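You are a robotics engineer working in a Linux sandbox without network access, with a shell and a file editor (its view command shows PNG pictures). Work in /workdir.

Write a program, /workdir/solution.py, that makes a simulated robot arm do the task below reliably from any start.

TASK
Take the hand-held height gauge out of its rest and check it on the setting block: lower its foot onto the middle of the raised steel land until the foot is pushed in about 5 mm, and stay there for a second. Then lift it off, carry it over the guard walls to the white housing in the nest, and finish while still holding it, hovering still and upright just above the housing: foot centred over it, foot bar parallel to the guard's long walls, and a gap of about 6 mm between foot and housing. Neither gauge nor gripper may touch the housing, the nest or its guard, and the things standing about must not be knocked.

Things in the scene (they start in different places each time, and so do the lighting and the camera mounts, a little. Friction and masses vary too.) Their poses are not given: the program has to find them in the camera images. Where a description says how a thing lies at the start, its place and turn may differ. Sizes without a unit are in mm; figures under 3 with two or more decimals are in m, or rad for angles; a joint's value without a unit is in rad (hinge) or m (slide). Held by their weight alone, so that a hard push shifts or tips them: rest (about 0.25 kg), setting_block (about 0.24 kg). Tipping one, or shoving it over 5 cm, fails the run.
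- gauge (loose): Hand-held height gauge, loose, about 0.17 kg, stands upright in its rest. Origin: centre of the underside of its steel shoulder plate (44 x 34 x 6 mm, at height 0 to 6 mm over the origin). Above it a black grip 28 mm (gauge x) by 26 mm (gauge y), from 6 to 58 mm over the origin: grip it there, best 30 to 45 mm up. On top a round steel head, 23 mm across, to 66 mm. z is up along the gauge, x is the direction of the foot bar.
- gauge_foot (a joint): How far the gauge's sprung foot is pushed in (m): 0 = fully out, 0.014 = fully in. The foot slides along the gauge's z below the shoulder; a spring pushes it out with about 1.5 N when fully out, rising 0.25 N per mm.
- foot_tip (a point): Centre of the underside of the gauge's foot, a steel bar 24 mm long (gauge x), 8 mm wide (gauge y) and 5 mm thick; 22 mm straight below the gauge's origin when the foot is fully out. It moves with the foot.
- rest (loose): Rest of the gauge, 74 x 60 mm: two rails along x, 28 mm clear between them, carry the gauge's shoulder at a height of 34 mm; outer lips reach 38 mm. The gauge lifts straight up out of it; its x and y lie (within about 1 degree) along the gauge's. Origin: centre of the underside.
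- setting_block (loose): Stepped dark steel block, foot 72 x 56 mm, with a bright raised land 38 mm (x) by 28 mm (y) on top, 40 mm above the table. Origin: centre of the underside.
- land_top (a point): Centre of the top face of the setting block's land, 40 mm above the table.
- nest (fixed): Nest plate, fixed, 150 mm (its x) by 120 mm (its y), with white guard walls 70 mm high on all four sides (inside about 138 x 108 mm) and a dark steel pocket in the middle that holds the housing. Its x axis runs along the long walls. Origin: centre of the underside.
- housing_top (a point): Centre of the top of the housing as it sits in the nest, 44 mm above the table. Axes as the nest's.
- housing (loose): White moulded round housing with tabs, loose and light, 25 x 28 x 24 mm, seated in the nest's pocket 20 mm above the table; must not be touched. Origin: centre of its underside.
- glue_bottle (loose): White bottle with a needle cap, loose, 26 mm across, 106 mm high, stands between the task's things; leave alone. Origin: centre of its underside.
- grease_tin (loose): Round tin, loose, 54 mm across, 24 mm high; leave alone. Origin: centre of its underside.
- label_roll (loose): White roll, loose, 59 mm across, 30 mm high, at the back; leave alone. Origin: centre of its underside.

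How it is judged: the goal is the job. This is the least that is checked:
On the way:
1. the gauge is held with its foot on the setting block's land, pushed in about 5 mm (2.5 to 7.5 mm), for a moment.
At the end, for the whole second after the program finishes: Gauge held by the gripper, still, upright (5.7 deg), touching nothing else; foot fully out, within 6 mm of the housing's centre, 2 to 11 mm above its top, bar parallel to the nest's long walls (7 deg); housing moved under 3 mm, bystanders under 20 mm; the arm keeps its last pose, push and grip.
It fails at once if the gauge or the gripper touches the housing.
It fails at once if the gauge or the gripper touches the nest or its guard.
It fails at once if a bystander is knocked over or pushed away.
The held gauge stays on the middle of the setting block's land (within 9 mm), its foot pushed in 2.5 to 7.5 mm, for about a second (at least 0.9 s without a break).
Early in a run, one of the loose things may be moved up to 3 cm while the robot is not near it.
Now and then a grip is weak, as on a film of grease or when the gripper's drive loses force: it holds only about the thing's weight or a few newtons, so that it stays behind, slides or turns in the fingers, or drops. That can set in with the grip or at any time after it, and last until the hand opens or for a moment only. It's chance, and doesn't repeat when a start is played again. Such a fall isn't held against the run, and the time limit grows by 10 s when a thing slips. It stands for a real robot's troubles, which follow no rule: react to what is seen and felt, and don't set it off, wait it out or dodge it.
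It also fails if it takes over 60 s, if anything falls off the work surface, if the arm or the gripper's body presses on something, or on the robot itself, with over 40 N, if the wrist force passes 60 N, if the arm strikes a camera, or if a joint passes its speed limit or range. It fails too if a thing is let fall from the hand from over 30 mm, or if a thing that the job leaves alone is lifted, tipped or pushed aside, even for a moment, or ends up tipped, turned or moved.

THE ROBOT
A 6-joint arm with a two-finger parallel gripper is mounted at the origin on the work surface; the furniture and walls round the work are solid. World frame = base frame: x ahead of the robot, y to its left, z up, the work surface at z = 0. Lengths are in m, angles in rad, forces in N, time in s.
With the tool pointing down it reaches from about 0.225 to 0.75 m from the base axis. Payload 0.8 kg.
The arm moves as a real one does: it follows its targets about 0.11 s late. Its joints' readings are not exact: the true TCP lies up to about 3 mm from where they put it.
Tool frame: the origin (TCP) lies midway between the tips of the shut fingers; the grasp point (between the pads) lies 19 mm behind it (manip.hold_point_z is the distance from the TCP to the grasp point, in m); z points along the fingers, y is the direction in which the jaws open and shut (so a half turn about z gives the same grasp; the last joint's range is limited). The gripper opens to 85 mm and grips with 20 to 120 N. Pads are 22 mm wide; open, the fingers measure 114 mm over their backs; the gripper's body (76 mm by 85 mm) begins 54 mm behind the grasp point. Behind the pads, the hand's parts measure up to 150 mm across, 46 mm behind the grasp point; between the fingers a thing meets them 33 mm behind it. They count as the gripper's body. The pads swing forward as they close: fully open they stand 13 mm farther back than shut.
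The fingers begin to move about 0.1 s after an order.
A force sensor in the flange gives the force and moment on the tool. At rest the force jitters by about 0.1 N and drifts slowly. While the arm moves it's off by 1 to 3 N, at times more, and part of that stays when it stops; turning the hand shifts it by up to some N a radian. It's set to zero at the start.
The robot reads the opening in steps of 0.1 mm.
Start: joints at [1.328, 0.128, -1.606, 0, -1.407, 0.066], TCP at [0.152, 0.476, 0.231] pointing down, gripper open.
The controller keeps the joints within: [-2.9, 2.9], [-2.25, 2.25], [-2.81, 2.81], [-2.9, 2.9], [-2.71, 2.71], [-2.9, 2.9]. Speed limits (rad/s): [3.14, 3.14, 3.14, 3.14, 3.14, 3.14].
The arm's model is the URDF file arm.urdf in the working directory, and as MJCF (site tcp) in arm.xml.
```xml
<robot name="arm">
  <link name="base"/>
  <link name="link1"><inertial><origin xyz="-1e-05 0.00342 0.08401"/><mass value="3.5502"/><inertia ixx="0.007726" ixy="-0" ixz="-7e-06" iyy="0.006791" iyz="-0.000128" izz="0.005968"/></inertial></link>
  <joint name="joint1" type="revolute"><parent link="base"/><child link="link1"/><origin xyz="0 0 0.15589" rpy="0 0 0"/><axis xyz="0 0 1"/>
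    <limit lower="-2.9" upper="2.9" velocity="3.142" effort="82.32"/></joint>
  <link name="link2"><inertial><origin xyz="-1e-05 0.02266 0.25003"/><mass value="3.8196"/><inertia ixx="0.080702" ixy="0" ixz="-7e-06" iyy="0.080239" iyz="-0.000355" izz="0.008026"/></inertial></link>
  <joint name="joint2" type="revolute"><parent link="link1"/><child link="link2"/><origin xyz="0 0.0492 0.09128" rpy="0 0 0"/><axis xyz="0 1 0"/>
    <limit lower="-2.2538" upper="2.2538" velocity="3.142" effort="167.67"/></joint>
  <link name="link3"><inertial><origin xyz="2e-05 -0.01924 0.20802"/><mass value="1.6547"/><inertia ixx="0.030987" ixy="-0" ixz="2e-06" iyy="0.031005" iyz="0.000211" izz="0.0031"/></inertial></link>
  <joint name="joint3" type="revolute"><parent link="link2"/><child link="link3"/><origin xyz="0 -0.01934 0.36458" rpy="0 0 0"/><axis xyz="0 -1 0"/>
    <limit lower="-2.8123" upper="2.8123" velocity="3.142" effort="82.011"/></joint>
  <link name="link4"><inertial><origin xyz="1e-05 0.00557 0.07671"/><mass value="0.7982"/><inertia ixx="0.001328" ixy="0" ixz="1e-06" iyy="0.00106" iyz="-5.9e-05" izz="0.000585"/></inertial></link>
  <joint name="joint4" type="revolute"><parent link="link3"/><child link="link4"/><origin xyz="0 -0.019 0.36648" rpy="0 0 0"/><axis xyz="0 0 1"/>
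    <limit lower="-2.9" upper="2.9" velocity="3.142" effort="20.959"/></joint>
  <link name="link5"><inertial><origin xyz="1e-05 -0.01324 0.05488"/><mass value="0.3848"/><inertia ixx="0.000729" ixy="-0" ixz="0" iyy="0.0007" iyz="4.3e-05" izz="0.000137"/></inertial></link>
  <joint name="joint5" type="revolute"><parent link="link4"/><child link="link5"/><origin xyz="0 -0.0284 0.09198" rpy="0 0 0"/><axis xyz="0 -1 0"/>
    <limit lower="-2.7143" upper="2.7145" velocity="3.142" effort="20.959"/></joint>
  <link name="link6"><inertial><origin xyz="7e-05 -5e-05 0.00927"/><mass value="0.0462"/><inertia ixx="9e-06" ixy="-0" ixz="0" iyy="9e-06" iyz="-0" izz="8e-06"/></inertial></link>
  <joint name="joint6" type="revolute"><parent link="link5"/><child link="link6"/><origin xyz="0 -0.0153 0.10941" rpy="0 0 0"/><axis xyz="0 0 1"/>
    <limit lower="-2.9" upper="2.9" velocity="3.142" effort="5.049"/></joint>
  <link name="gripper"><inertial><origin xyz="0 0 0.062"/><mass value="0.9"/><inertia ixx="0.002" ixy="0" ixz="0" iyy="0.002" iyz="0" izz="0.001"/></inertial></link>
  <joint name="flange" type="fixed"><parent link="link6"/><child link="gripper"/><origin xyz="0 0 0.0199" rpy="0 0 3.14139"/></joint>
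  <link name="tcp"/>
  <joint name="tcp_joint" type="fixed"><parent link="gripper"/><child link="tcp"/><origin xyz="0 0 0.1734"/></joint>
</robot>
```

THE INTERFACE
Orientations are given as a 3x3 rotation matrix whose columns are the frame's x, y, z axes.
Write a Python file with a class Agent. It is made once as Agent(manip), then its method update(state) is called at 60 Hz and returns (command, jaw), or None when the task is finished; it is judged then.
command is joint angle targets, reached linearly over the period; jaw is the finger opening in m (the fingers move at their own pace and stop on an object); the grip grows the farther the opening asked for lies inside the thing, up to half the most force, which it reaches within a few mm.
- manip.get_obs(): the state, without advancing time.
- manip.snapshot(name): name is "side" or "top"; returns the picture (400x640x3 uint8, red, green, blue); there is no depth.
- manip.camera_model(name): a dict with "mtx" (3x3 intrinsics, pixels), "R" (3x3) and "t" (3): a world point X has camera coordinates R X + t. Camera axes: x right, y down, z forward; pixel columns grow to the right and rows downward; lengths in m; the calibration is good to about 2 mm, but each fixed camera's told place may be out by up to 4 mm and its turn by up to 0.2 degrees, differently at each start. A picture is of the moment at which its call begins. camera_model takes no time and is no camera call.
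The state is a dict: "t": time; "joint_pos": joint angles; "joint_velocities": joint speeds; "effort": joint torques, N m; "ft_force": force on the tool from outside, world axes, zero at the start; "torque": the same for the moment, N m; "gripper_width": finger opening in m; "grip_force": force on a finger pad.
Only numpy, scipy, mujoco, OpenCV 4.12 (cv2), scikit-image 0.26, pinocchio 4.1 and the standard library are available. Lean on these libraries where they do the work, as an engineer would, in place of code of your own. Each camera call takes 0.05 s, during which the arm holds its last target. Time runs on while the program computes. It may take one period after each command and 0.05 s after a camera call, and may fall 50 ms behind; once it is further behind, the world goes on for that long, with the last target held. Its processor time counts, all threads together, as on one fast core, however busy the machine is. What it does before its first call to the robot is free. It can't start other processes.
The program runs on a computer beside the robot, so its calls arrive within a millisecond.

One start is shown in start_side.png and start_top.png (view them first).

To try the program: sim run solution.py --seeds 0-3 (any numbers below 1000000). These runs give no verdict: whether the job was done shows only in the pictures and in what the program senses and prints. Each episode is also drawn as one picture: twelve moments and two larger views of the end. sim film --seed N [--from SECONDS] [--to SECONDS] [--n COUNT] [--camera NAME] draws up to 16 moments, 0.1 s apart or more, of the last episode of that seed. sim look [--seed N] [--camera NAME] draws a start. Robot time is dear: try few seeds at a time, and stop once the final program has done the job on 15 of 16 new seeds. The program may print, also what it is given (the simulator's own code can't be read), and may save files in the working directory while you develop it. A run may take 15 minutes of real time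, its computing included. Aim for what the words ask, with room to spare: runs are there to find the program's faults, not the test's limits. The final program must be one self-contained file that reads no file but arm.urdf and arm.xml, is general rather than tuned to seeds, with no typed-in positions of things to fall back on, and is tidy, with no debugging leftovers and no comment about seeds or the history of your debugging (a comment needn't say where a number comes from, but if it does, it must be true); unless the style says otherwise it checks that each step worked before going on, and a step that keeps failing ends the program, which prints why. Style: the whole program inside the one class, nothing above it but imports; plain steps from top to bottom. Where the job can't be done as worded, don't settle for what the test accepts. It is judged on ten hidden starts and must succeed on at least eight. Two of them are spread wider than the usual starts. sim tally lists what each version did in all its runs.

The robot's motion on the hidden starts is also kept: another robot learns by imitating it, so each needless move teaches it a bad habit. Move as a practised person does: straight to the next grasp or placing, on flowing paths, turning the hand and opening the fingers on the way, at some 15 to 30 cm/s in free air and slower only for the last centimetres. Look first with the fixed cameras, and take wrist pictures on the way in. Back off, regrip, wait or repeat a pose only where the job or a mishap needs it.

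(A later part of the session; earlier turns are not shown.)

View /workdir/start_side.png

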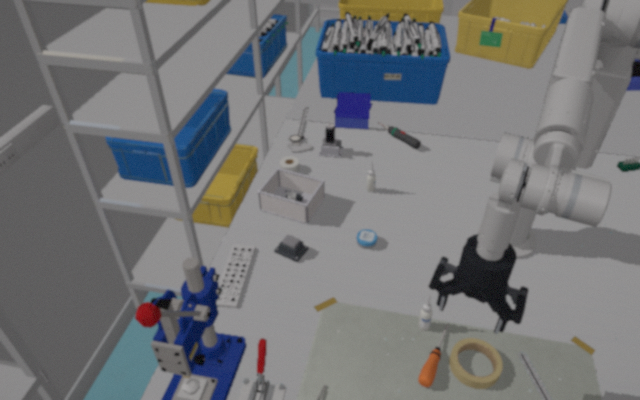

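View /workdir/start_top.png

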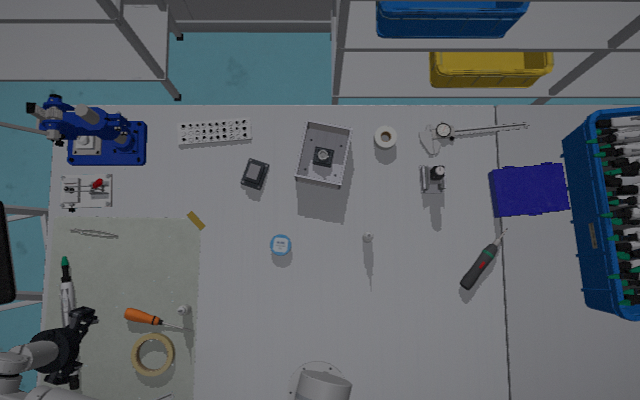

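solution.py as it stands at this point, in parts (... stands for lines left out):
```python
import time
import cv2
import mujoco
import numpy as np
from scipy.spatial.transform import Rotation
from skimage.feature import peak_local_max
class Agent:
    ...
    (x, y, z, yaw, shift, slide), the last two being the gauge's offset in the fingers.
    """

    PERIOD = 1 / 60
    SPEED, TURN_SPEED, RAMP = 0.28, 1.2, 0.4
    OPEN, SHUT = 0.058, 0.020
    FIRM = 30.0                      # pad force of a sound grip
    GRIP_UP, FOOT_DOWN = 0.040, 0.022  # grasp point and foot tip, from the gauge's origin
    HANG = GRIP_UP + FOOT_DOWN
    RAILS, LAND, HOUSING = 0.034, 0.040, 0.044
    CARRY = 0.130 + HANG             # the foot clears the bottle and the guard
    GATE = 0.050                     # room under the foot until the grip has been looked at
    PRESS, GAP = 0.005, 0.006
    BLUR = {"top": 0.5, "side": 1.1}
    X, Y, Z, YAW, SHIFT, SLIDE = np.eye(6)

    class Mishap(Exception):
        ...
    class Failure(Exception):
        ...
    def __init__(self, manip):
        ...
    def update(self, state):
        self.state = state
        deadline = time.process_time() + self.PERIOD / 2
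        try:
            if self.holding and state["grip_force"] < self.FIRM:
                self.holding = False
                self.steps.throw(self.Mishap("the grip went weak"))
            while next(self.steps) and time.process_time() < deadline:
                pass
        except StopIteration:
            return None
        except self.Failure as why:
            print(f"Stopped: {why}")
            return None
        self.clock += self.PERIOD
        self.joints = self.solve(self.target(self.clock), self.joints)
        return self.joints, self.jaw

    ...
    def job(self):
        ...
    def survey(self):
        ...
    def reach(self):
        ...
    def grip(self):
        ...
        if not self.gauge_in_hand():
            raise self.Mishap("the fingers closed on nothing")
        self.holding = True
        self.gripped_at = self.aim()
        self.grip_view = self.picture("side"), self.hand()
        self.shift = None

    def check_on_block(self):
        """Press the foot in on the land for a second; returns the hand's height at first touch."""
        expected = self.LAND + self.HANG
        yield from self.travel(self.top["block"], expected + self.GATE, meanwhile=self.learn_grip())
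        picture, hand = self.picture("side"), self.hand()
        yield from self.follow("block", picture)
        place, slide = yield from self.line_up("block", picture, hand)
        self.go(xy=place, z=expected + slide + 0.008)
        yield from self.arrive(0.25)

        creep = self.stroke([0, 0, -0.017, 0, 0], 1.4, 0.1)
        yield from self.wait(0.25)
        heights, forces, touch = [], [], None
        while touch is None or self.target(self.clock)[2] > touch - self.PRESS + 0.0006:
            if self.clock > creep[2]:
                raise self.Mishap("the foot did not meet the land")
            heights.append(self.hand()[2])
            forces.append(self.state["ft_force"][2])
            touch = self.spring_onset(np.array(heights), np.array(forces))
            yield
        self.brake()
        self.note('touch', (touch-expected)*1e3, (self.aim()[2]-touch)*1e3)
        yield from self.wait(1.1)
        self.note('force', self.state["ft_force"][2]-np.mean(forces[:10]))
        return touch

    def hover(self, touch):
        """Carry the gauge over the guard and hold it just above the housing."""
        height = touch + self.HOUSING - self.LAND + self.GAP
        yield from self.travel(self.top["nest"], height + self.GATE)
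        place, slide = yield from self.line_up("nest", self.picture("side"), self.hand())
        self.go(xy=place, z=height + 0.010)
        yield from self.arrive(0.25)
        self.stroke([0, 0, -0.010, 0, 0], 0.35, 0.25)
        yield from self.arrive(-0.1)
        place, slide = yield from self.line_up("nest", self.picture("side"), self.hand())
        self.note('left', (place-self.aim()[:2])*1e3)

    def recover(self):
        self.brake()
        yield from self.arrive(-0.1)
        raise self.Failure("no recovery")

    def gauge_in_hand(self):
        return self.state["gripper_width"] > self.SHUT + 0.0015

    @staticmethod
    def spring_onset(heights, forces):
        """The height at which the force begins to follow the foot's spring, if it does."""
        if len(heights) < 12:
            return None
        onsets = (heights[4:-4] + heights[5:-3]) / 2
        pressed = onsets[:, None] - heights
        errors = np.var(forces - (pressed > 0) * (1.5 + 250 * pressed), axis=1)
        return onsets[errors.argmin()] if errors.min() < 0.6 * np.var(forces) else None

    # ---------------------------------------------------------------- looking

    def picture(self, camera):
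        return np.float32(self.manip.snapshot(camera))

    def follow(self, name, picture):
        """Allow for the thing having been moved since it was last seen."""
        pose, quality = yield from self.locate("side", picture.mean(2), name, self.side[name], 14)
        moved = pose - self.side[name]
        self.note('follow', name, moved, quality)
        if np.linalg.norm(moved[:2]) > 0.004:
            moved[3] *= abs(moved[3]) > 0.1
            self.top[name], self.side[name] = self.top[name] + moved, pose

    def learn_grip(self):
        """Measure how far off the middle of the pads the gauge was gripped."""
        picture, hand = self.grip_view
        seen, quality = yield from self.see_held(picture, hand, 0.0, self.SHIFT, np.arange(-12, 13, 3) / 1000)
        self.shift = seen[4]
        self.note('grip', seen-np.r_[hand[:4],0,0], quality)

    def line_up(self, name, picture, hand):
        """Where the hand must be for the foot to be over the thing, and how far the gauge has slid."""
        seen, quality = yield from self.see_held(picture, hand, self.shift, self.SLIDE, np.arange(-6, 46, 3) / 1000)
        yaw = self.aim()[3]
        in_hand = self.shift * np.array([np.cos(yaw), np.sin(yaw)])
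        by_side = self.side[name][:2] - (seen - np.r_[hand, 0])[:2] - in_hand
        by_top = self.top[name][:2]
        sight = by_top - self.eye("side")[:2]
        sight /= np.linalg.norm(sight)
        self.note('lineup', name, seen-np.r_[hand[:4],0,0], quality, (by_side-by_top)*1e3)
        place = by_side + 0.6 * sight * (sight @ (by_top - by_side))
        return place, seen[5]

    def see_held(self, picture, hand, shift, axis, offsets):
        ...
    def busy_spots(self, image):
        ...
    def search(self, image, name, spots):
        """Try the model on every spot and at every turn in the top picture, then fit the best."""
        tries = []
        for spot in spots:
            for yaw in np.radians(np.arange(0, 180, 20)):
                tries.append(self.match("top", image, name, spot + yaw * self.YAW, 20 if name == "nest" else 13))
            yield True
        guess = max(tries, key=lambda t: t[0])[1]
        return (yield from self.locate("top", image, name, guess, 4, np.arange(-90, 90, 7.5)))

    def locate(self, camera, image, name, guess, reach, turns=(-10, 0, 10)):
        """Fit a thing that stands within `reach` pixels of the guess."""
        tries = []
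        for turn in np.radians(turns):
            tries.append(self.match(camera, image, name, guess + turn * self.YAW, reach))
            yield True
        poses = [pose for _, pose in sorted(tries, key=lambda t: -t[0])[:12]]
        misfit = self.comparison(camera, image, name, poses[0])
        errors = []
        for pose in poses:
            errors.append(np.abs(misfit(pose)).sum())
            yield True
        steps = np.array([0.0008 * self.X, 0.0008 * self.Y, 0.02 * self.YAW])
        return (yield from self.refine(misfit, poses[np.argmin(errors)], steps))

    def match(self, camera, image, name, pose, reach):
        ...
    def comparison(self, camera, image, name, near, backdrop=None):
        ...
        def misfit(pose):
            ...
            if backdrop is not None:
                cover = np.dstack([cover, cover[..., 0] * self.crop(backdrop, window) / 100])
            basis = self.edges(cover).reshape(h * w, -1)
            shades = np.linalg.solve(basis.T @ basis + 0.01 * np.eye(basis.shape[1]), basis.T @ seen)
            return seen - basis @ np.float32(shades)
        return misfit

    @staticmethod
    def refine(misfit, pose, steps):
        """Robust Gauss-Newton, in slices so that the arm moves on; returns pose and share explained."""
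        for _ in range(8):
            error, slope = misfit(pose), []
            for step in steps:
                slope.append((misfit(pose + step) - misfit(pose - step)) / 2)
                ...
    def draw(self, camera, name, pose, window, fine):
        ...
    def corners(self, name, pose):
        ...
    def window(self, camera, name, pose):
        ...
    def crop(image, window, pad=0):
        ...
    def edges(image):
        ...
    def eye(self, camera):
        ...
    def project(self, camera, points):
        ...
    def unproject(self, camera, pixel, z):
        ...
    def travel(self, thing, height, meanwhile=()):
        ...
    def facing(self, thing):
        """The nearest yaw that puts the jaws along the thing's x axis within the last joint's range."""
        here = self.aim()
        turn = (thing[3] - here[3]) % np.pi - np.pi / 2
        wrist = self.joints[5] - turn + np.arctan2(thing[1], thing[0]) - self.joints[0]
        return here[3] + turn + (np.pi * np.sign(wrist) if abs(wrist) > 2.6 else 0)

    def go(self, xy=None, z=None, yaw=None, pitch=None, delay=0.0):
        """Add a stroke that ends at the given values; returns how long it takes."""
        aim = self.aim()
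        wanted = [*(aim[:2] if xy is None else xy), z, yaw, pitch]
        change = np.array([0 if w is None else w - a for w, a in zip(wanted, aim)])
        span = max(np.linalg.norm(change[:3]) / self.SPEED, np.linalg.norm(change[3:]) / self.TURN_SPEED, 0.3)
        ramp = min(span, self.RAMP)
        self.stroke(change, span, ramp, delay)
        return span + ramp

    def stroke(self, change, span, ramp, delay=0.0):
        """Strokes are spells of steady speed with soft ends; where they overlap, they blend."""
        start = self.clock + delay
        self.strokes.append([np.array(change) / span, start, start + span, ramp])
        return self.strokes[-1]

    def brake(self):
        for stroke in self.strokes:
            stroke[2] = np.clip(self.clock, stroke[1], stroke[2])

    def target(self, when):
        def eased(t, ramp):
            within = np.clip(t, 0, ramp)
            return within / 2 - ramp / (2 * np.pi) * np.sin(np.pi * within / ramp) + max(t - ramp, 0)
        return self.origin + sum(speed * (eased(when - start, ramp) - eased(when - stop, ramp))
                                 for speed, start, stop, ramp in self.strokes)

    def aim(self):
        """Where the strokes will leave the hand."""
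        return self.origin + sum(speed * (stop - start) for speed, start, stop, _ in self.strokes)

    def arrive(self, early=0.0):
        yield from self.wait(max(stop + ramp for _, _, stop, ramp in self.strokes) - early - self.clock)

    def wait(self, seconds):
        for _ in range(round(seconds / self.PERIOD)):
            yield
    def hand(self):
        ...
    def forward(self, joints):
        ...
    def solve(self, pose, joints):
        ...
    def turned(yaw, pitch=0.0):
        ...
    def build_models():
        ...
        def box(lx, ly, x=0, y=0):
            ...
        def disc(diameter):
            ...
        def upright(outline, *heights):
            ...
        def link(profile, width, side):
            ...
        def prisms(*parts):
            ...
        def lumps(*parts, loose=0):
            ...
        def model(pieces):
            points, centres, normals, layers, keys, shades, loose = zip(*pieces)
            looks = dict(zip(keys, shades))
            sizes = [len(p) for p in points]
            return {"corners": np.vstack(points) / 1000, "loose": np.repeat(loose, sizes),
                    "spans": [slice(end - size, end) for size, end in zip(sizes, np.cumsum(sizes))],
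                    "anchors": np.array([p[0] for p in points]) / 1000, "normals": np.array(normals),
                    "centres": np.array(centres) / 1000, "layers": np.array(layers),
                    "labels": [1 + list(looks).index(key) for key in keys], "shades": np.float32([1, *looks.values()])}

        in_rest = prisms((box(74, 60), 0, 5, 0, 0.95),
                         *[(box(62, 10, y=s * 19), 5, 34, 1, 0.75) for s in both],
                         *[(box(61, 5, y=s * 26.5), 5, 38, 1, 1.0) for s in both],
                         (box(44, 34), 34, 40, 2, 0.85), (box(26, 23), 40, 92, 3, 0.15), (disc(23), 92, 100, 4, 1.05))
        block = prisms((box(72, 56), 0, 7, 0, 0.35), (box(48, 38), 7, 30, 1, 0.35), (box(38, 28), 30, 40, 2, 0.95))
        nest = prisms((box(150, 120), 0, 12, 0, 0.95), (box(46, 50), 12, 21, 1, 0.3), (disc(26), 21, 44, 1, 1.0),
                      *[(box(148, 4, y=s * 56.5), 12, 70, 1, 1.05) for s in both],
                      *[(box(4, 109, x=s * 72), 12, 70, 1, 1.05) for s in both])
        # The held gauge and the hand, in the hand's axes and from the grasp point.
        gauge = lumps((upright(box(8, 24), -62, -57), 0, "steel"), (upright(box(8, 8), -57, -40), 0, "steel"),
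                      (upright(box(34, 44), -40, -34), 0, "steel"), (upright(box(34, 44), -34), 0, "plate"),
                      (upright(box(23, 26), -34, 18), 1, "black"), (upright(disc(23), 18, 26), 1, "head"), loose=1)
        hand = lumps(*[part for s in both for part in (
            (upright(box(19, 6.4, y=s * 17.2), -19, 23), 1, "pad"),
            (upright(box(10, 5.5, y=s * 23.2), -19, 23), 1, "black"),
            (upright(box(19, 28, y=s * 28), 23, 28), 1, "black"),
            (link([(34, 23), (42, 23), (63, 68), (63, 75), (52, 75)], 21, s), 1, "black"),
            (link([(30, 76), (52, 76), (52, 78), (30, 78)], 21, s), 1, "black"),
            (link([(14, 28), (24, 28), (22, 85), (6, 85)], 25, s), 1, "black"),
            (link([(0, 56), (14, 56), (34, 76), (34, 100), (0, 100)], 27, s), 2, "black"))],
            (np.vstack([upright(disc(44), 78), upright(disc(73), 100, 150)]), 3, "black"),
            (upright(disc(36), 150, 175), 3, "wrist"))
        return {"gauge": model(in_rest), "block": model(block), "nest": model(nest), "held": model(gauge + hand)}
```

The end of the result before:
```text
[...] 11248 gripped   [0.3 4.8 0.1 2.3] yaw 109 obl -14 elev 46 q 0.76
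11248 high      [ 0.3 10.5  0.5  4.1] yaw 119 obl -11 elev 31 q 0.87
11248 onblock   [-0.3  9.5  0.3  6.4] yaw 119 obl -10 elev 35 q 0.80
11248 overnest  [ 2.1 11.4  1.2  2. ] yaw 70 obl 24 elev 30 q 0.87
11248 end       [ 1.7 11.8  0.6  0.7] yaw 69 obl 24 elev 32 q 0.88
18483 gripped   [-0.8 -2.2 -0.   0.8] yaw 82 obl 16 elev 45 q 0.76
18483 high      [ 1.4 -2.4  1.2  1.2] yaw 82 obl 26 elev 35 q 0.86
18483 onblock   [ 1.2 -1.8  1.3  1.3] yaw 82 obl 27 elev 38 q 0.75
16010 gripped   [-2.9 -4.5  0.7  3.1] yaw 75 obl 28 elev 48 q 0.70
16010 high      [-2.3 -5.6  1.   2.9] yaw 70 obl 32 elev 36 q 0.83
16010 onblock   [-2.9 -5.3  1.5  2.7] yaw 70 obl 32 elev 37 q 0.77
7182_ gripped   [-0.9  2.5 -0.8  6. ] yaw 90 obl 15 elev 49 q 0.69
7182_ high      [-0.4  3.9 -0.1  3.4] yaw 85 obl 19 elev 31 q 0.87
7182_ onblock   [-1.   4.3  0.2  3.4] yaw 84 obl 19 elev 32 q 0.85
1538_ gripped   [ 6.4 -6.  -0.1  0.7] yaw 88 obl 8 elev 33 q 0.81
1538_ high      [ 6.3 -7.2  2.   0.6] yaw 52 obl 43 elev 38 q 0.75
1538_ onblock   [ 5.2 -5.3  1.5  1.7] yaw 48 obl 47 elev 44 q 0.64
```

```bash
cd /workdir; python3 - <<'E'
s=open('solution.py').read()
def rep(a,b):
    global s
    assert s.count(a)==1,(a,s.count(a)); s=s.replace(a,b)
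def between(a,b,new):
    global s
    i=s.index(a); j=s.index(b,i); s=s[:i]+new+s[j:]
between("        hand = lumps(","        return {\"gauge\": model",'''        hand = lumps(*[part for s in both for part in (
            (upright(box(19, 6.4, y=s * 17.2), -16, 26), 1, "pad"),
            (upright(box(10, 5.5, y=s * 23.2), -16, 26), 1, "black"),
            (upright(box(19, 28, y=s * 28), 26, 31), 1, "black"),
            (link([(34, 26), (42, 26), (63, 71), (63, 78), (52, 78)], 21, s), 1, "black"),
            (link([(30, 79), (52, 79), (52, 81), (30, 81)], 21, s), 1, "black"),
            (link([(14, 31), (24, 31), (22, 88), (6, 88)], 25, s), 1, "black"),
            (link([(0, 59), (14, 59), (34, 79), (34, 103), (0, 103)], 27, s), 2, "black"))],
            (np.vstack([upright(disc(44), 81), upright(disc(73), 103, 153)]), 3, "black"),
            (upright(disc(36), 153, 175), 3, "wrist"))
''')
rep("self.PERIOD / 2","0.7 * self.PERIOD")
rep("    GRIP_UP, FOOT_DOWN = 0.040, 0.022  # grasp point and foot tip, from the gauge's origin\n    HANG = GRIP_UP + FOOT_DOWN\n","    GRIP_UP = 0.040                  # from the gauge's origin up to the grasp point\n    HANG = GRIP_UP + 0.023           # from the grasp point down to the foot tip\n")
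between("    def check_on_block","    def gauge_in_hand",'''    def check_on_block(self):
        """Press the foot in on the land for a second; returns the hand's height at first touch."""
        expected = self.LAND + self.HANG
        yield from self.travel(self.top["block"], expected + self.GATE, meanwhile=self.learn_grip())
        picture, hand = self.picture("side"), self.hand()
        yield from self.follow("block", picture)
        place = yield from self.line_up("block", picture, hand)
        self.go(xy=place, z=expected + 0.008)
        yield from self.arrive(0.15)

        self.stroke([0, 0, -0.008 - self.PRESS, 0, 0], 0.85, 0.1)
        yield from self.wait(0.3)
        heights, forces = [], []
        for _ in range(50):
            heights.append(self.hand()[2])
            forces.append(self.state["ft_force"][2])
            yield
        touch = self.spring_onset(np.array(heights), np.array(forces))
        self.note('touch', (touch-expected)*1e3)
        if abs(touch - expected) > 0.001:
            self.go(z=touch - self.PRESS)
            yield from self.arrive()
        yield from self.wait(1.0)
        return touch

    def hover(self, touch):
        """Carry the gauge over the guard and hold it just above the housing."""
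        height = touch + self.HOUSING - self.LAND + self.GAP
        yield from self.travel(self.top["nest"], height + self.GATE)
        place = yield from self.line_up("nest", self.picture("side"), self.hand())
        self.go(xy=place, z=height + 0.010)
        yield from self.arrive(0.25)
        self.stroke([0, 0, -0.010, 0, 0], 0.3, 0.25)
        yield from self.arrive(-0.1)
        place = yield from self.line_up("nest", self.picture("side"), self.hand())
        self.note('left', (place-self.aim()[:2])*1e3)
        if np.linalg.norm(place - self.aim()[:2]) > 0.003:
            self.go(xy=place)
            yield from self.arrive(-0.2)

    def recover(self):
        """Get the open hand around the standing gauge again."""
        self.brake()
        if self.gauge_in_hand():
            yield from self.put_back()
        lost = not self.gauge_in_hand()
        self.jaw = self.OPEN
        yield from self.wait(0.35)
        if lost:
            yield from self.reach()
        else:
            self.go(z=self.gripped_at[2])
            yield from self.arrive()

    def put_back(self):
        """Carry the slipping gauge gently to its rest and lower it to just over the rails."""
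        home = self.gripped_at
        if np.linalg.norm((self.aim() - home)[:2]) > 0.002:
            rise = self.go(z=self.CARRY + 0.03, speed=0.12)
            self.go(xy=home[:2], yaw=home[3], delay=max(rise - 0.7, 0))
        yield from self.learn_grip()
        yield from self.arrive(0.1, self.gauge_in_hand)
        for room, speed in ((0.020, 0.15), (0.003, 0.04)):
            if not self.gauge_in_hand():
                return
            seen, _ = yield from self.see_held(self.picture("side"), self.hand(), self.shift, self.SLIDE, np.arange(-6, 46, 3) / 1000)
            self.note('putback', seen[5]*1e3, self.hand()[2]*1e3)
            if home[2] + seen[5] + room < self.aim()[2]:
                self.go(z=max(home[2] + seen[5] + room, home[2]), speed=speed)
                free = self.state["ft_force"][2]
                yield from self.arrive(-0.1, lambda: self.gauge_in_hand() and self.state["ft_force"][2] < free + 6)
                self.brake()

''')
between("    @staticmethod\n    def spring_onset","    # ---------------------------------------------------------------- looking",'''    def spring_onset(self, heights, forces):
        """The height from which the recorded force follows the foot's spring."""
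        onsets = (heights[2:-4] + heights[3:-3]) / 2
        pressed = onsets[:, None] - heights
        rest = np.vstack([forces, forces - (pressed > 0) * (1.5 + 250 * pressed)])
        errors = np.var(rest[:, 1:] - 0.6 * rest[:, :-1], axis=1)  # the sensor's error wanders
        self.note('onset', errors.min()/errors[0], np.sort(errors)[:4]*100)
        if errors.min() > 0.7 * errors[0]:
            raise self.Mishap("the foot's spring was not felt on the land")
        return onsets[errors.argmin() - 1]

''')
rep('''        picture, hand = self.grip_view
''','''        if self.shift is not None:
            return
        picture, hand = self.grip_view
''')
rep("        return place, seen[5]\n","""        if abs(seen[5]) > 0.0045:
            raise self.Mishap(f"the gauge has slid {1000 * seen[5]:.0f} mm in the fingers")
        return place
""")
rep("Where the hand must be for the foot to be over the thing, and how far the gauge has slid.","Where the hand must be for the foot to be over the thing.")
rep("pitch=None, delay=0.0):","pitch=None, delay=0.0, speed=SPEED):")
rep("/ self.SPEED,","/ speed,")
between("    def brake","    def target",'''    def brake(self, ramp=0.2):
        here = self.target(self.clock)
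        speed = (here - self.target(self.clock - 0.001)) / 0.001
        self.origin, self.strokes = here - speed * ramp / 2, [(speed, self.clock - ramp, self.clock, ramp)]

''')
rep('''self.strokes.append([np.array(change) / span, start, start + span, ramp])
        return self.strokes[-1]
''','''self.strokes.append((np.array(change) / span, start, start + span, ramp))
''')
between("    def arrive","    def wait",'''    def arrive(self, early=0.0, unless=lambda: True):
        while self.clock < max(stop + ramp for _, _, stop, ramp in self.strokes) - early and unless():
            yield

''')
open('solution.py','w').write(s)
E
cat > mk.sh <<'E'
#!/bin/sh
# usage: mk.sh TAG [extra]
cat solution.py devtail.txt > dev.py; echo "TAG='$1'; QUIET=('top','side')" >> dev.py; [ -n "$2" ] && cat $2 >> dev.py; true
E
chmod +x mk.sh; ./mk.sh a; sim run dev.py --seeds 14-21 | grep -v -e drawn -e printed
```

```text
seed 14: ran (13.75 s)
  peaks (forces smoothed over 0.04 s; joint_speed as a share of its limit): {'wrist_N': 3.97, 'joint_speed': 0.24}
    3.92 follow gauge [-0.2, 0.1, 0.0, 0.1, 0.0, 0.0] 0.80
    4.97 grip [1.0, 1.8, 0.0, 0.0, -5.1, 0.0] 0.82
    6.22 follow block [20.4, -4.5, 0.0, -2.2, 0.0, 0.0] 0.55
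    6.32 lineup block [0.8, 2.1, 0.0, 0.0, -5.1, -0.5] 0.77 [3.1, -1.3]
    7.92 onset 0.27 [7.0, 10.9, 12.5, 13.3]
    7.92 touch 0.04
    11.32 lineup nest [2.5, 3.5, 0.0, 0.0, -5.1, 1.0] 0.83 [7.2, 10.8]
    12.45 lineup nest [2.5, 2.8, 0.0, 0.0, -5.1, -0.2] 0.83 [7.2, 11.4]
    12.45 left [-0.0, 0.3]
    15977_a
seed 15: ran (15.53 s, 0.05 s of it while the program computed)
  peaks (forces smoothed over 0.04 s; joint_speed as a share of its limit): {'wrist_N': 3.62, 'joint_speed': 0.32}
    4.88 follow gauge [0.1, 0.0, 0.0, 0.9, 0.0, 0.0] 0.58
    5.92 grip [-5.1, 5.4, 0.0, 0.0, -2.4, 0.0] 0.76
    8.88 follow block [19.7, 15.9, 0.0, 0.2, 0.0, 0.0] 0.70
    8.97 lineup block [-4.9, 0.0, 0.0, 0.0, -2.4, -1.0] 0.81 [2.3, 2.1]
    10.55 onset 0.28 [8.0, 9.6, 9.6, 10.6]
    10.55 touch 0.11
    13.13 lineup nest [-4.9, 7.5, 0.0, 0.0, -2.4, 0.4] 0.84 [2.2, -0.6]
    14.23 lineup nest [-5.4, 3.9, 0.0, 0.0, -2.4, -0.3] 0.86 [2.7, 2.9]
    14.23 left [0.7, 1.5]
    11105_a
seed 16: ran (12.78 s)
  peaks (forces smoothed over 0.04 s; joint_speed as a share of its limit): {'wrist_N': 3.42, 'joint_speed': 0.24}
    2.93 follow gauge [-0.1, 0.3, 0.0, -0.2, 0.0, 0.0] 0.77
    4.00 grip [0.5, -4.0, 0.0, 0.0, 5.1, 0.0] 0.67
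    5.80 follow block [-6.7, -16.7, 0.0, -1.1, 0.0, 0.0] 0.91
    5.87 lineup block [0.7, -4.2, 0.0, 0.0, 5.1, -0.0] 0.82 [3.0, -3.1]
    7.47 onset 0.25 [5.8, 8.0, 8.7, 9.2]
    7.47 touch -0.12
    10.37 lineup nest [0.5, -3.7, 0.0, 0.0, 5.1, 0.8] 0.85 [4.1, 3.2]
    11.48 lineup nest [0.4, -2.9, 0.0, 0.0, 5.1, -0.7] 0.86 [4.2, 2.4]
    11.48 left [0.1, -0.3]
    4347_a
seed 17: ran (14.7 s)
  peaks (forces smoothed over 0.04 s; joint_speed as a share of its limit): {'wrist_N': 3.8, 'joint_speed': 0.3}
    4.48 follow gauge [0.2, -0.7, 0.0, 0.8, 0.0, 0.0] 0.66
    5.55 grip [-2.7, -8.3, 0.0, 0.0, -3.4, 0.0] 0.84
    8.02 follow block [0.4, -17.5, 0.0, 0.2, 0.0, 0.0] 0.74
    8.12 lineup block [-2.7, -5.6, 0.0, 0.0, -3.4, 0.5] 0.83 [4.8, 0.7]
    9.70 onset 0.24 [7.7, 10.5, 12.2, 13.7]
    9.70 touch -0.09
    12.27 lineup nest [-2.6, -6.3, 0.0, 0.0, -3.4, 1.7] 0.81 [4.0, 1.4]
    13.40 lineup nest [-3.0, -7.0, 0.0, 0.0, -3.4, 1.6] 0.79 [4.4, 2.1]
    13.40 left [0.5, 0.3]
    12828_a
seed 18: ran (14.87 s, 0.11 s of it while the program computed)
  peaks (forces smoothed over 0.04 s; joint_speed as a share of its limit): {'wrist_N': 4.47, 'joint_speed': 0.31}
    4.33 follow gauge [0.1, -0.0, 0.0, 9.8, 0.0, 0.0] 0.60
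    5.36 grip [-1.4, 5.9, 0.0, 0.0, -3.2, 0.0] 0.74
    7.86 follow block [3.3, 29.4, 0.0, 0.8, 0.0, 0.0] 0.63
    7.94 lineup block [-1.9, 1.0, 0.0, 0.0, -3.2, -1.7] 0.83 [0.7, 0.4]
    9.53 onset 0.18 [7.5, 13.1, 13.1, 13.6]
    9.53 touch -0.17
    12.47 lineup nest [-1.3, 5.6, 0.0, 0.0, -3.2, 1.5] 0.89 [1.7, -2.1]
    13.57 lineup nest [-1.8, 4.7, 0.0, 0.0, -3.2, -0.0] 0.82 [2.2, -1.3]
    13.57 left [0.6, 0.4]
    17793_a
seed 19: ran (13.88 s)
  peaks (forces smoothed over 0.04 s; joint_speed as a share of its limit): {'wrist_N': 3.45, 'joint_speed': 0.23}
    3.07 follow gauge [-0.1, -0.0, 0.0, 0.0, 0.0, 0.0] 0.67
    4.10 grip [2.5, 1.4, 0.0, 0.0, -2.8, 0.0] 0.67
    7.02 follow block [21.7, 10.6, 0.0, 1.2, 0.0, 0.0] 0.54
    7.08 lineup block [3.8, 6.3, 0.0, 0.0, -2.8, 0.5] 0.83 [-1.0, -7.9]
    8.68 onset 0.25 [8.2, 13.7, 14.7, 15.0]
    8.68 touch -0.34
    11.48 lineup nest [3.0, 1.8, 0.0, 0.0, -2.8, -1.0] 0.84 [-0.0, 1.3]
    12.58 lineup nest [3.1, 2.3, 0.0, 0.0, -2.8, -0.4] 0.85 [-0.2, 0.8]
    12.58 left [-0.2, -0.3]
    8360_a
seed 20: ran (2.53 s)
  peaks (forces smoothed over 0.04 s; joint_speed as a share of its limit): {'wrist_N': 0.02, 'joint_speed': 0.0}
    Stopped: the nest was not found
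    10300_a
seed 21: ran (15.2 s)
  peaks (forces smoothed over 0.04 s; joint_speed as a share of its limit): {'wrist_N': 7.29, 'joint_speed': 0.36}
    3.13 follow gauge [-0.1, 0.0, 0.0, -0.4, 0.0, 0.0] 0.85
    4.17 grip [-6.9, 2.0, 0.0, 0.0, -3.1, 0.0] 0.78
    Taking the gauge afresh: the grip went weak
    4.55 putback 11.95 98.38
    4.70 putback 22.15 102.59
    6.50 grip [-6.6, 1.7, 0.0, 0.0, -3.8, 0.0] 0.77
    8.58 follow block [15.4, -28.0, 0.0, 0.3, 0.0, 0.0] 0.90
    8.67 lineup block [-6.1, 5.5, 0.0, 0.0, -3.8, -1.7] 0.85 [-2.5, -1.5]
    10.25 onset 0.38 [11.3, 12.7, 12.8, 13.5]
    10.25 touch -0.78
    12.80 lineup nest [-6.6, 4.8, 0.0, 0.0, -3.8, -2.0] 0.84 [-3.2, -2.6]
    13.90 lineup nest [-7.1, 4.1, 0.0, 0.0, -3.8, -3.1] 0.83 [-2.7, -1.8]
    13.90 left [0.6, 0.4]
    20787_a
8 run
```

```bash
cd /workdir; python3 - <<'E'
s=open('solution.py').read()
a=s.index("        tries = []\n        for spot in spots:"); b=s.index("    def locate")
s=s[:a]+'''        reach, guesses = 20 if name == "nest" else 13, []
        for spot in spots:
            tries = [self.match("top", image, name, spot + yaw * self.YAW, reach) for yaw in np.arange(9) * np.pi / 9]
            guesses.append(max(tries, key=lambda t: t[0]))
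            yield True
        for _, guess in sorted(guesses, key=lambda t: -t[0])[:8]:
            pose, quality = yield from self.locate("top", image, name, guess, 6, np.arange(-90, 90, 7.5))
            if quality > 0.36:
                break
        return pose, quality

'''+s[b:]
open('solution.py','w').write(s)
E
cat > off.py <<'E'
import pickle,glob,os,numpy as np,cv2
cv2.setNumThreads(1); np.set_printoptions(suppress=True,precision=1,linewidth=200)
def agent(cams,subs=()):
    src=open('solution.py').read()
    for a,b in subs: assert a in src,a; src=src.replace(a,b)
    ns={}; exec(src,ns); A=ns['Agent']; a=A.__new__(A); a.models=A.build_models(); a.cameras=cams; a.note=lambda *k:None; return a
def run(g):
    try:
        while True: next(g)
    except StopIteration as e: return e.value
def starts():
    S={}
    for f in sorted(glob.glob('data/*.pkl'),key=os.path.getmtime):
        r=pickle.load(open(f,'rb')); b=os.path.basename(f)
        if b.startswith(('probe','still')): c={n:r[n+'_cam'] for n in('top','side')}; t,s=r['top'][0],r['side'][0]
        elif b.startswith('r_'): c=r['cams']; t,s=r['pics'][0][1],r['pics'][1][1]
        else: continue
        S[f"{abs(c['top']['t'][0])*1e6:.0f}"]=(c,np.float32(t),np.float32(s))
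    return S
def overlay(a,cam,im,name,pose,size=200):
    w=a.window(cam,name,pose); k=6; lab=a.draw(cam,name,pose,w,k); c=cv2.resize(np.uint8(np.clip(np.dstack([a.crop(np.float32(im[...,i]),w) for i in(2,1,0)])*1.3,0,255)),None,fx=k,fy=k,interpolation=cv2.INTER_CUBIC)
    e=(np.diff(lab.astype(int),axis=0,prepend=0)!=0)|(np.diff(lab.astype(int),axis=1,prepend=0)!=0); c[e]=(0,0,255); return cv2.resize(c,(size,size),interpolation=cv2.INTER_AREA)
E
cat > t1.py <<'E'
from off import *
T=[]
for n,(c,t,s) in starts().items():
    a=agent(c); P=iter([t,s]); a.picture=lambda k:next(P); Q=[]; a.note=lambda *k:Q.append(k[-1])
    try: run(a.survey())
    except Exception as e: print(n,e); continue
    print(n.ljust(6),*[f"{k} y={a.top[k][1]:5.2f} {str((a.side[k]-a.top[k])[[0,1,3]]*[1e3,1e3,57.3]):20}" for k in a.top],np.array(Q)*10)
    im=overlay(a,'side',s,'nest',a.side['nest'],300); cv2.putText(im,n,(2,14),0,.5,(255,0,0)); T.append(im)
T+=[T[0]*0]*6; cv2.imwrite('m0.png',np.vstack([np.hstack(T[i*6:i*6+6]) for i in range(4)]))
E
cat > t2.py <<'E'
from off import *
import sys,time
ref=pickle.load(open('ref.pkl','rb')); c=starts()['8240'][0]; a=agent(c); R=[]
for i in range(100):
    t=np.float32(cv2.imread(f'looks/top_{i}.png')).mean(2); spots=a.busy_spots(t); row=[]; t0=time.process_time()
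    for k in ('block','gauge','nest'):
        p,q=run(a.search(t,k,spots)); spots=[s for s in spots if np.linalg.norm((s-p)[:2])>.05]
        d=np.linalg.norm((p[:2]-ref[i][k][:2]))*1e3; dy=(np.degrees(p[3]-ref[i][k][3])+90)%180-90; row+=[q*100,d,abs(dy)]
        if d>2 or abs(dy)>3.5: print(i,k,round(d,1),round(dy,1),q)
    R.append(row+[time.process_time()-t0])
print(np.percentile(R,[0,5,50,95,100],axis=0))
E
export OMP_NUM_THREADS=1 OPENBLAS_NUM_THREADS=1; python3 t2.py > t2.log & python3 t1.py; wait; cat t2.log
```

View /workdir/m0.png

```text
2280   block y= 0.25 [ 2.5 -5.1  0.4]     gauge y=-0.12 [ 2.9 -5.7 -1. ]     nest y=-0.32 [-1.1  1.1 -0.3]     [8.5 8.9 6.4 7.7 4.4 5. ]
11459  block y= 0.03 [-7.1  7.2  0.9]     gauge y= 0.38 [-6.6  5.6  2.4]     nest y=-0.34 [-5.  12.2 -0.5]     [8.3 8.7 6.  7.1 7.1 4.8]
14623  block y= 0.02 [0.1 9.1 0.4]        gauge y=-0.22 [2.5 8.5 4.6]        nest y= 0.31 [-0.4  6.7 -0.7]     [7.1 7.3 7.1 9.2 5.5 8.3]
8240   block y= 0.27 [ 0.7 -1.4  0.8]     gauge y=-0.09 [ 0.8 -4.6  0.6]     nest y=-0.26 [-0.2 -5.1 -0.2]     [8.3 9.  7.7 7.  7.5 6.9]
5985   block y= 0.06 [3.6 3.9 1.2]        gauge y=-0.37 [ 6.6  2.2 -1.5]     nest y= 0.17 [ 3.6  4.4 -0.5]     [7.6 6.  7.7 5.8 8.1 8.2]
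6660   block y=-0.21 [ 0.8 -2.6  2.4]     gauge y= 0.20 [0.  0.5 0.8]        nest y= 0.04 [0.6 1.5 0.1]        [8.3 7.5 7.  6.4 7.5 6.9]
18751  block y=-0.38 [-2.5  3.4  0.3]     gauge y= 0.12 [-0.   3.   1.5]     nest y=-0.03 [-2.2  4.5  0.3]     [8.1 6.7 6.8 7.5 7.3 4.3]
15175  block y= 0.09 [ 0.8 -0.6  0.2]     gauge y= 0.19 [-1.4  1.1  0.5]     nest y=-0.19 [-1.1  1.   0.7]     [8.4 9.  7.6 7.5 7.5 8.5]
4520   block y= 0.30 [ 0.9 -8.4  0.3]     gauge y=-0.18 [  0.6 -10.    0. ]  nest y=-0.04 [ 0.4 -6.6  0. ]     [8.2 8.9 7.4 6.9 7.5 7.1]
11248  block y=-0.09 [-3.1 10.4  0.1]     gauge y= 0.22 [-5.2  6.3  0.4]     nest y=-0.25 [-3.2 13.1  0.3]     [8.4 7.6 6.4 8.5 7.2 5.3]
18483  block y= 0.02 [-0.1  2.9  0.7]     gauge y= 0.19 [-0.3 -0.4  1.9]     nest y=-0.26 [2.3 0.7 1. ]        [8.3 8.5 7.8 8.2 7.5 6.8]
16010  block y= 0.02 [-5.8  0.2 -0.7]     gauge y= 0.29 [-4.5 -1.4  0.3]     nest y=-0.27 [-3.6 -2.4  0.7]     [8.6 8.8 7.1 8.1 6.6 6.1]
7182   block y=-0.13 [-0.5  5.4  0.7]     gauge y= 0.36 [-1.   5.4  0.9]     nest y=-0.30 [ 1.1 17.8  0.1]     [8.4 8.1 7.7 8.1 6.2 5.9]
1538   block y= 0.18 [11.7 -2.6  0.6]     gauge y=-0.20 [12.8 -3.2 -0.4]     nest y=-0.04 [13.5  1.1 -1.1]     [7.3 7.9 7.6 7.5 5.9 5.5]
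15977  block y= 0.19 [ 5.1 -4.1  0.2]     gauge y= 0.04 [ 2.9 -3.5  1.2]     nest y=-0.31 [8.  9.5 0.2]        [8.5 8.7 6.1 8.2 5.9 3.8]
12828  block y= 0.23 [ 1.3 -8.2 -0.3]     gauge y=-0.29 [  2.5 -12.2   5.3]  nest y=-0.06 [ 1.7 -8.3 -1.1]     [8.4 8.8 5.5 7.2 5.9 7.1]
4347   block y= 0.06 [ 3.  -2.2  1.3]     gauge y= 0.38 [4.1 1.  0.9]        nest y=-0.28 [3.8 4.6 1.4]        [8.4 8.9 7.5 8.5 6.3 5.6]
10300  block y= 0.23 [6.1 2.3 0.6]        gauge y=-0.25 [ 4.5 -0.5  3. ]     nest y=-0.12 [ 6.3 -1.  -0.5]     [6.3 7.1 5.4 7.2 5.4 5.1]
11105  block y= 0.26 [-2.2 -0.2  0.4]     gauge y=-0.39 [-4.3  2.8 -0.7]     nest y=-0.01 [-2.1  4.6  0.4]     [7.7 8.3 6.  6.1 7.4 6.9]
17793  block y= 0.28 [-1.6 -1.8 -0.2]     gauge y=-0.23 [-1.6  0.5  2. ]     nest y=-0.09 [ 1.   0.3 -0.2]     [8.5 8.8 7.1 6.9 6.6 7.3]
8360   block y=-0.37 [ 2.1 -4.3 -0.2]     gauge y= 0.25 [ 3.1 -2.4 -1.7]     nest y=-0.04 [ 3.2  0.2 -0.5]     [8.2 6.9 7.9 8.5 6.1 7.8]
20787  block y=-0.19 [-8.7  0.2 -1.1]     gauge y= 0.21 [-9.1 -2.5 -2.4]     nest y=-0.01 [-9.3 -1.5  0. ]     [8.2 8.5 7.3 8.7 6.1 7.4]
1 gauge 2.7 -87.9 0.5045792
2 nest 244.5 84.7 0.55977017
7 nest 2.6 -0.3 0.63308465
60 nest 241.9 88.4 0.56095546
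96 nest 309.7 -53.4 0.45208776
[[ 59.4   0.    0.   45.4   0.1   0.   42.3   0.1   0.    0.8]
 [ 72.2   0.1   0.   50.4   0.2   0.1  45.2   0.3   0.    0.9]
 [ 80.3   0.3   0.1  64.4   0.5   0.3  62.5   0.6   0.1   1.1]
 [ 85.3   0.6   0.5  77.    1.    1.2  74.1   1.5   0.8   1.2]
 [ 88.8   0.8   0.9  83.6   2.7  87.9  78.3 309.7  88.4   1.3]]
```

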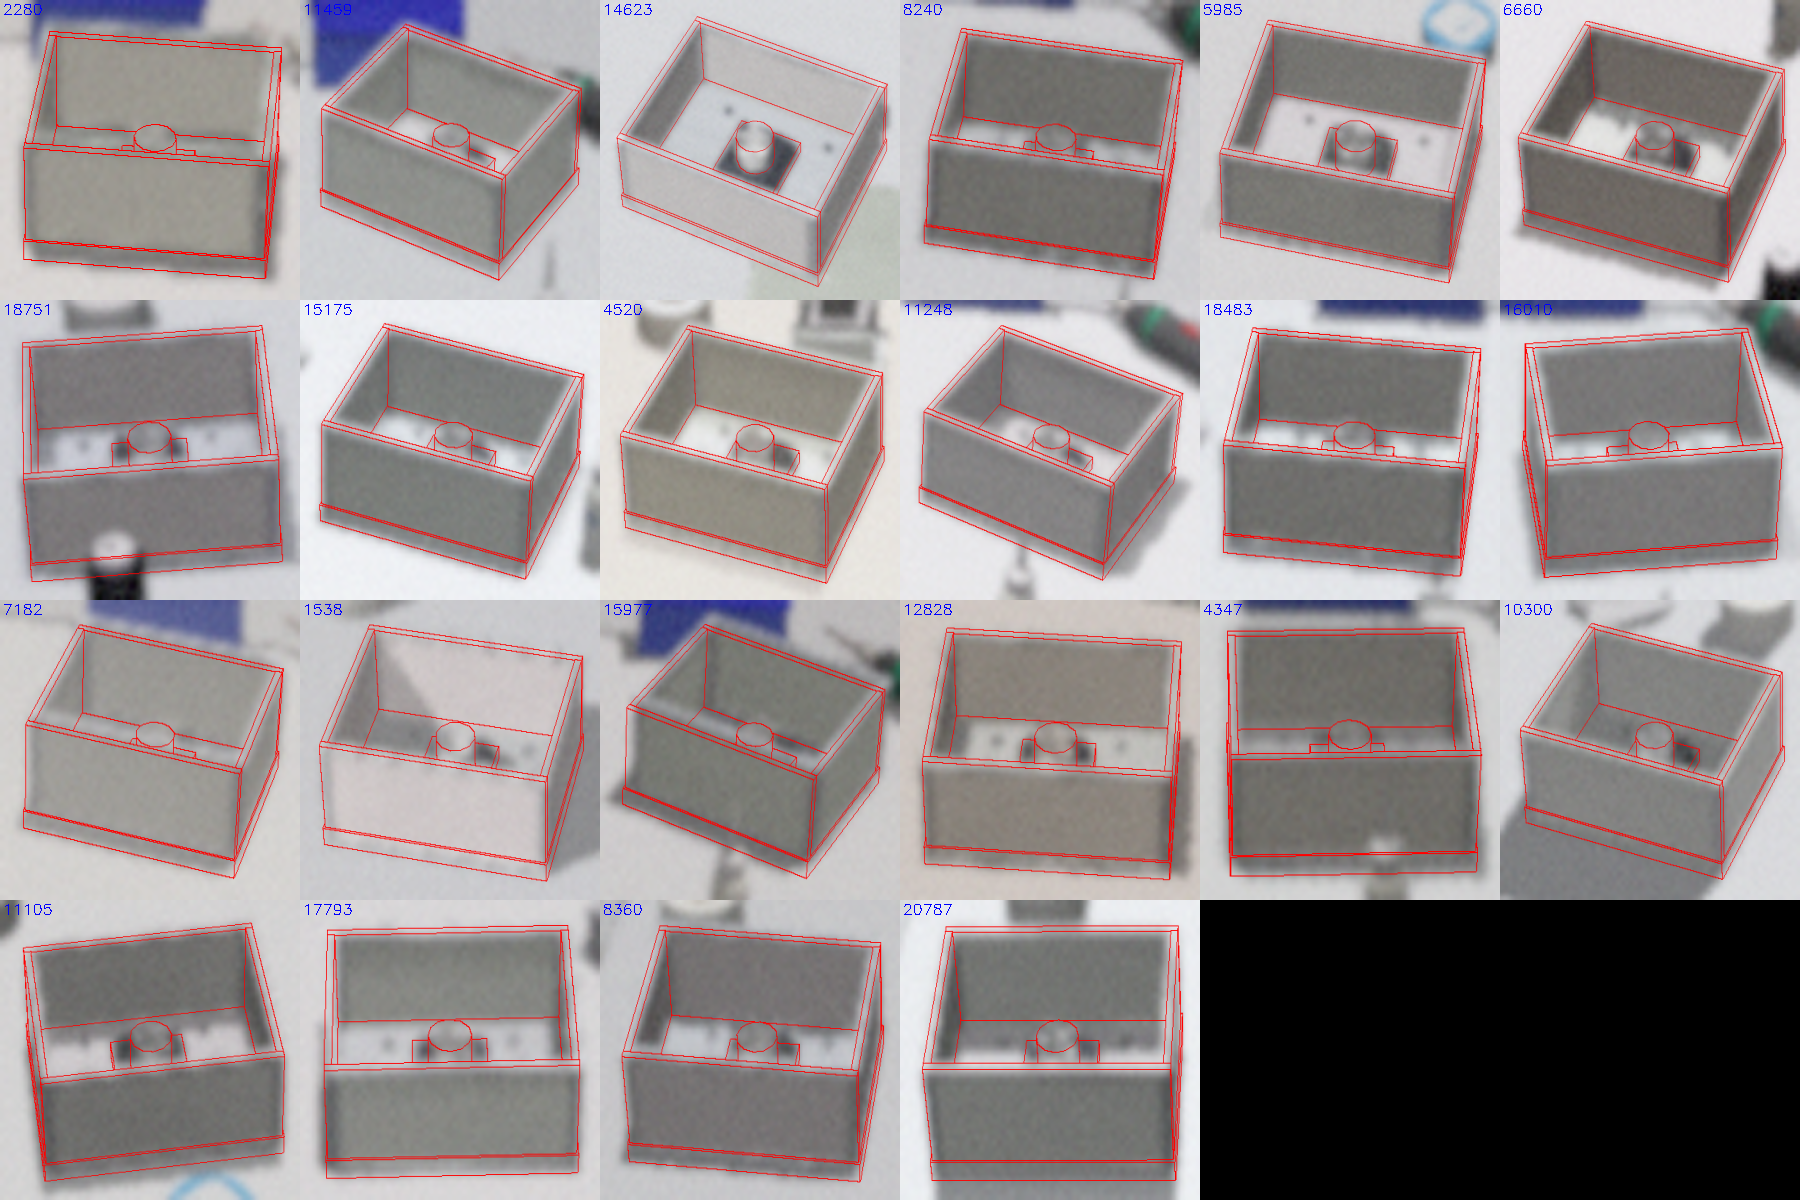

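```bash
cd /workdir; cat > t3.py <<'E'
from off import *
from multiprocessing import Pool
ref=pickle.load(open('ref.pkl','rb')); c=starts()['8240'][0]
def one(i):
    a=agent(c); out=[]
    t=np.float32(cv2.imread(f'looks/top_{i}.png')).mean(2); spots=a.busy_spots(t)
    for k in ('block','gauge','nest'):
        G=[max([a.match('top',t,k,s+y*a.YAW,20 if k=='nest' else 13) for y in np.arange(9)*np.pi/9],key=lambda t:t[0]) for s in spots]; G.sort(key=lambda t:-t[0])
        for j,(sc,g) in enumerate(G[:5]):
            p,q=run(a.locate('top',t,k,g,6,np.arange(-90,90,7.5))); s2=a.match('top',t,k,p,1)[0]
            d=np.linalg.norm((p[:2]-ref[i][k][:2]))*1e3; dy=(np.degrees(p[3]-ref[i][k][3])+90)%180-90
            out.append((k,i,j,d<5 and abs(dy)<10,d<15,sc,s2,q,p[:2]))
        r=np.r_[ref[i][k],0]; spots=[s for s in spots if np.linalg.norm((s-r)[:2])>.05]
        if k=='gauge':
            F=[run(a.locate('top',t,k,r+y*a.YAW,3)) for y in(0,np.pi/2)]; out.append(('flip',i,F[0][1]-F[1][1],a.match('top',t,k,F[0][0],1)[0]-a.match('top',t,k,F[1][0],1)[0]))
    return out
R=sum(Pool(4).map(one,range(100)),[]); np.set_printoptions(precision=2)
for k in ('block','gauge','nest'):
    T=np.array([r[5:8] for r in R if r[0]==k and r[3]]); F=np.array([r[5:8] for r in R if r[0]==k and not r[4]]); f=lambda X:np.c_[X,X[:,1]+X[:,2]]
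    print(k,'true',np.percentile(f(T),[0,5,50],axis=0).tolist().__repr__()[:0],np.percentile(f(T),[0,5],axis=0),'false',np.percentile(f(F),[95,100],axis=0),sep='\n')
    print('first true rank',np.bincount([min([r[2] for r in R if r[0]==k and r[1]==i and r[3]]+[9]) for i in range(100)]), [r[1:] for r in R if r[0]==k and r[4] and not r[3]])
X=np.array([r[2:] for r in R if r[0]=='flip']); print(np.percentile(np.c_[X,X.sum(1)],[0,2,5,50],axis=0))
E
OMP_NUM_THREADS=1 OPENBLAS_NUM_THREADS=1 python3 t3.py
```

```text
block
true

[[0.7  0.81 0.59 1.41]
 [0.73 0.85 0.72 1.56]]
false
[[0.51 0.51 0.44 0.9 ]
 [0.59 0.6  0.51 0.97]]
first true rank [100] []
gauge
true

[[0.54 0.63 0.45 1.16]
 [0.65 0.71 0.51 1.21]]
false
[[0.49 0.48 0.46 0.89]
 [0.53 0.53 0.53 0.99]]
first true rank [99  0  0  0  0  0  0  0  0  1] [(1, 0, np.False_, np.True_, 0.7371018528938293, 0.6649343967437744, np.float32(0.5045792), array([ 0.56, -0.12]))]
nest
true

[[0.22 0.34 0.14 0.5 ]
 [0.27 0.61 0.43 1.06]]
false
[[0.39 0.41 0.4  0.74]
 [0.61 0.71 0.56 1.27]]
first true rank [96  4] []
[[0.04 0.06 0.14]
 [0.07 0.09 0.18]
 [0.1  0.1  0.22]
 [0.2  0.15 0.35]]
```

```bash
cd /workdir; cat >> t3.py <<'E'
for r in R:
    if r[0]=='nest' and (r[3] and r[6]+r[7]<1.05 or not r[4] and r[6]+r[7]>.85): print(r[1:5],np.array(r[5:8]),r[8],ref[r[1]]['nest'][:2])
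E
OMP_NUM_THREADS=1 OPENBLAS_NUM_THREADS=1 python3 t3.py | tail -40 | grep '^('
```

```text
(2, 0, np.False_, np.False_) [0.52 0.68 0.56] [0.44 0.31] [0.33 0.09]
(2, 1, np.True_, np.True_) [0.51 0.52 0.25] [0.33 0.09] [0.33 0.09]
(2, 3, np.False_, np.False_) [0.29 0.68 0.56] [0.44 0.31] [0.33 0.09]
(4, 3, np.False_, np.False_) [0.31 0.34 0.55] [0.41 0.32] [0.42 0.19]
(25, 0, np.True_, np.True_) [0.52 0.6  0.44] [ 0.45 -0.34] [ 0.45 -0.34]
(60, 0, np.False_, np.False_) [0.61 0.71 0.56] [0.42 0.31] [0.37 0.07]
(60, 1, np.True_, np.True_) [0.43 0.44 0.14] [0.37 0.07] [0.37 0.07]
(60, 2, np.False_, np.False_) [0.33 0.69 0.44] [0.42 0.31] [0.37 0.07]
(74, 0, np.True_, np.True_) [0.59 0.61 0.44] [0.48 0.  ] [0.48 0.  ]
(74, 3, np.True_, np.True_) [0.27 0.62 0.35] [0.49 0.  ] [0.48 0.  ]
(96, 0, np.False_, np.False_) [0.57 0.66 0.45] [0.52 0.17] [ 0.36 -0.09]
(96, 1, np.True_, np.True_) [0.35 0.34 0.16] [ 0.36 -0.09] [ 0.36 -0.09]
(96, 2, np.False_, np.False_) [0.27 0.64 0.42] [0.52 0.17] [ 0.36 -0.09]
(97, 2, np.True_, np.True_) [0.31 0.59 0.43] [0.32 0.39] [0.31 0.39]
```

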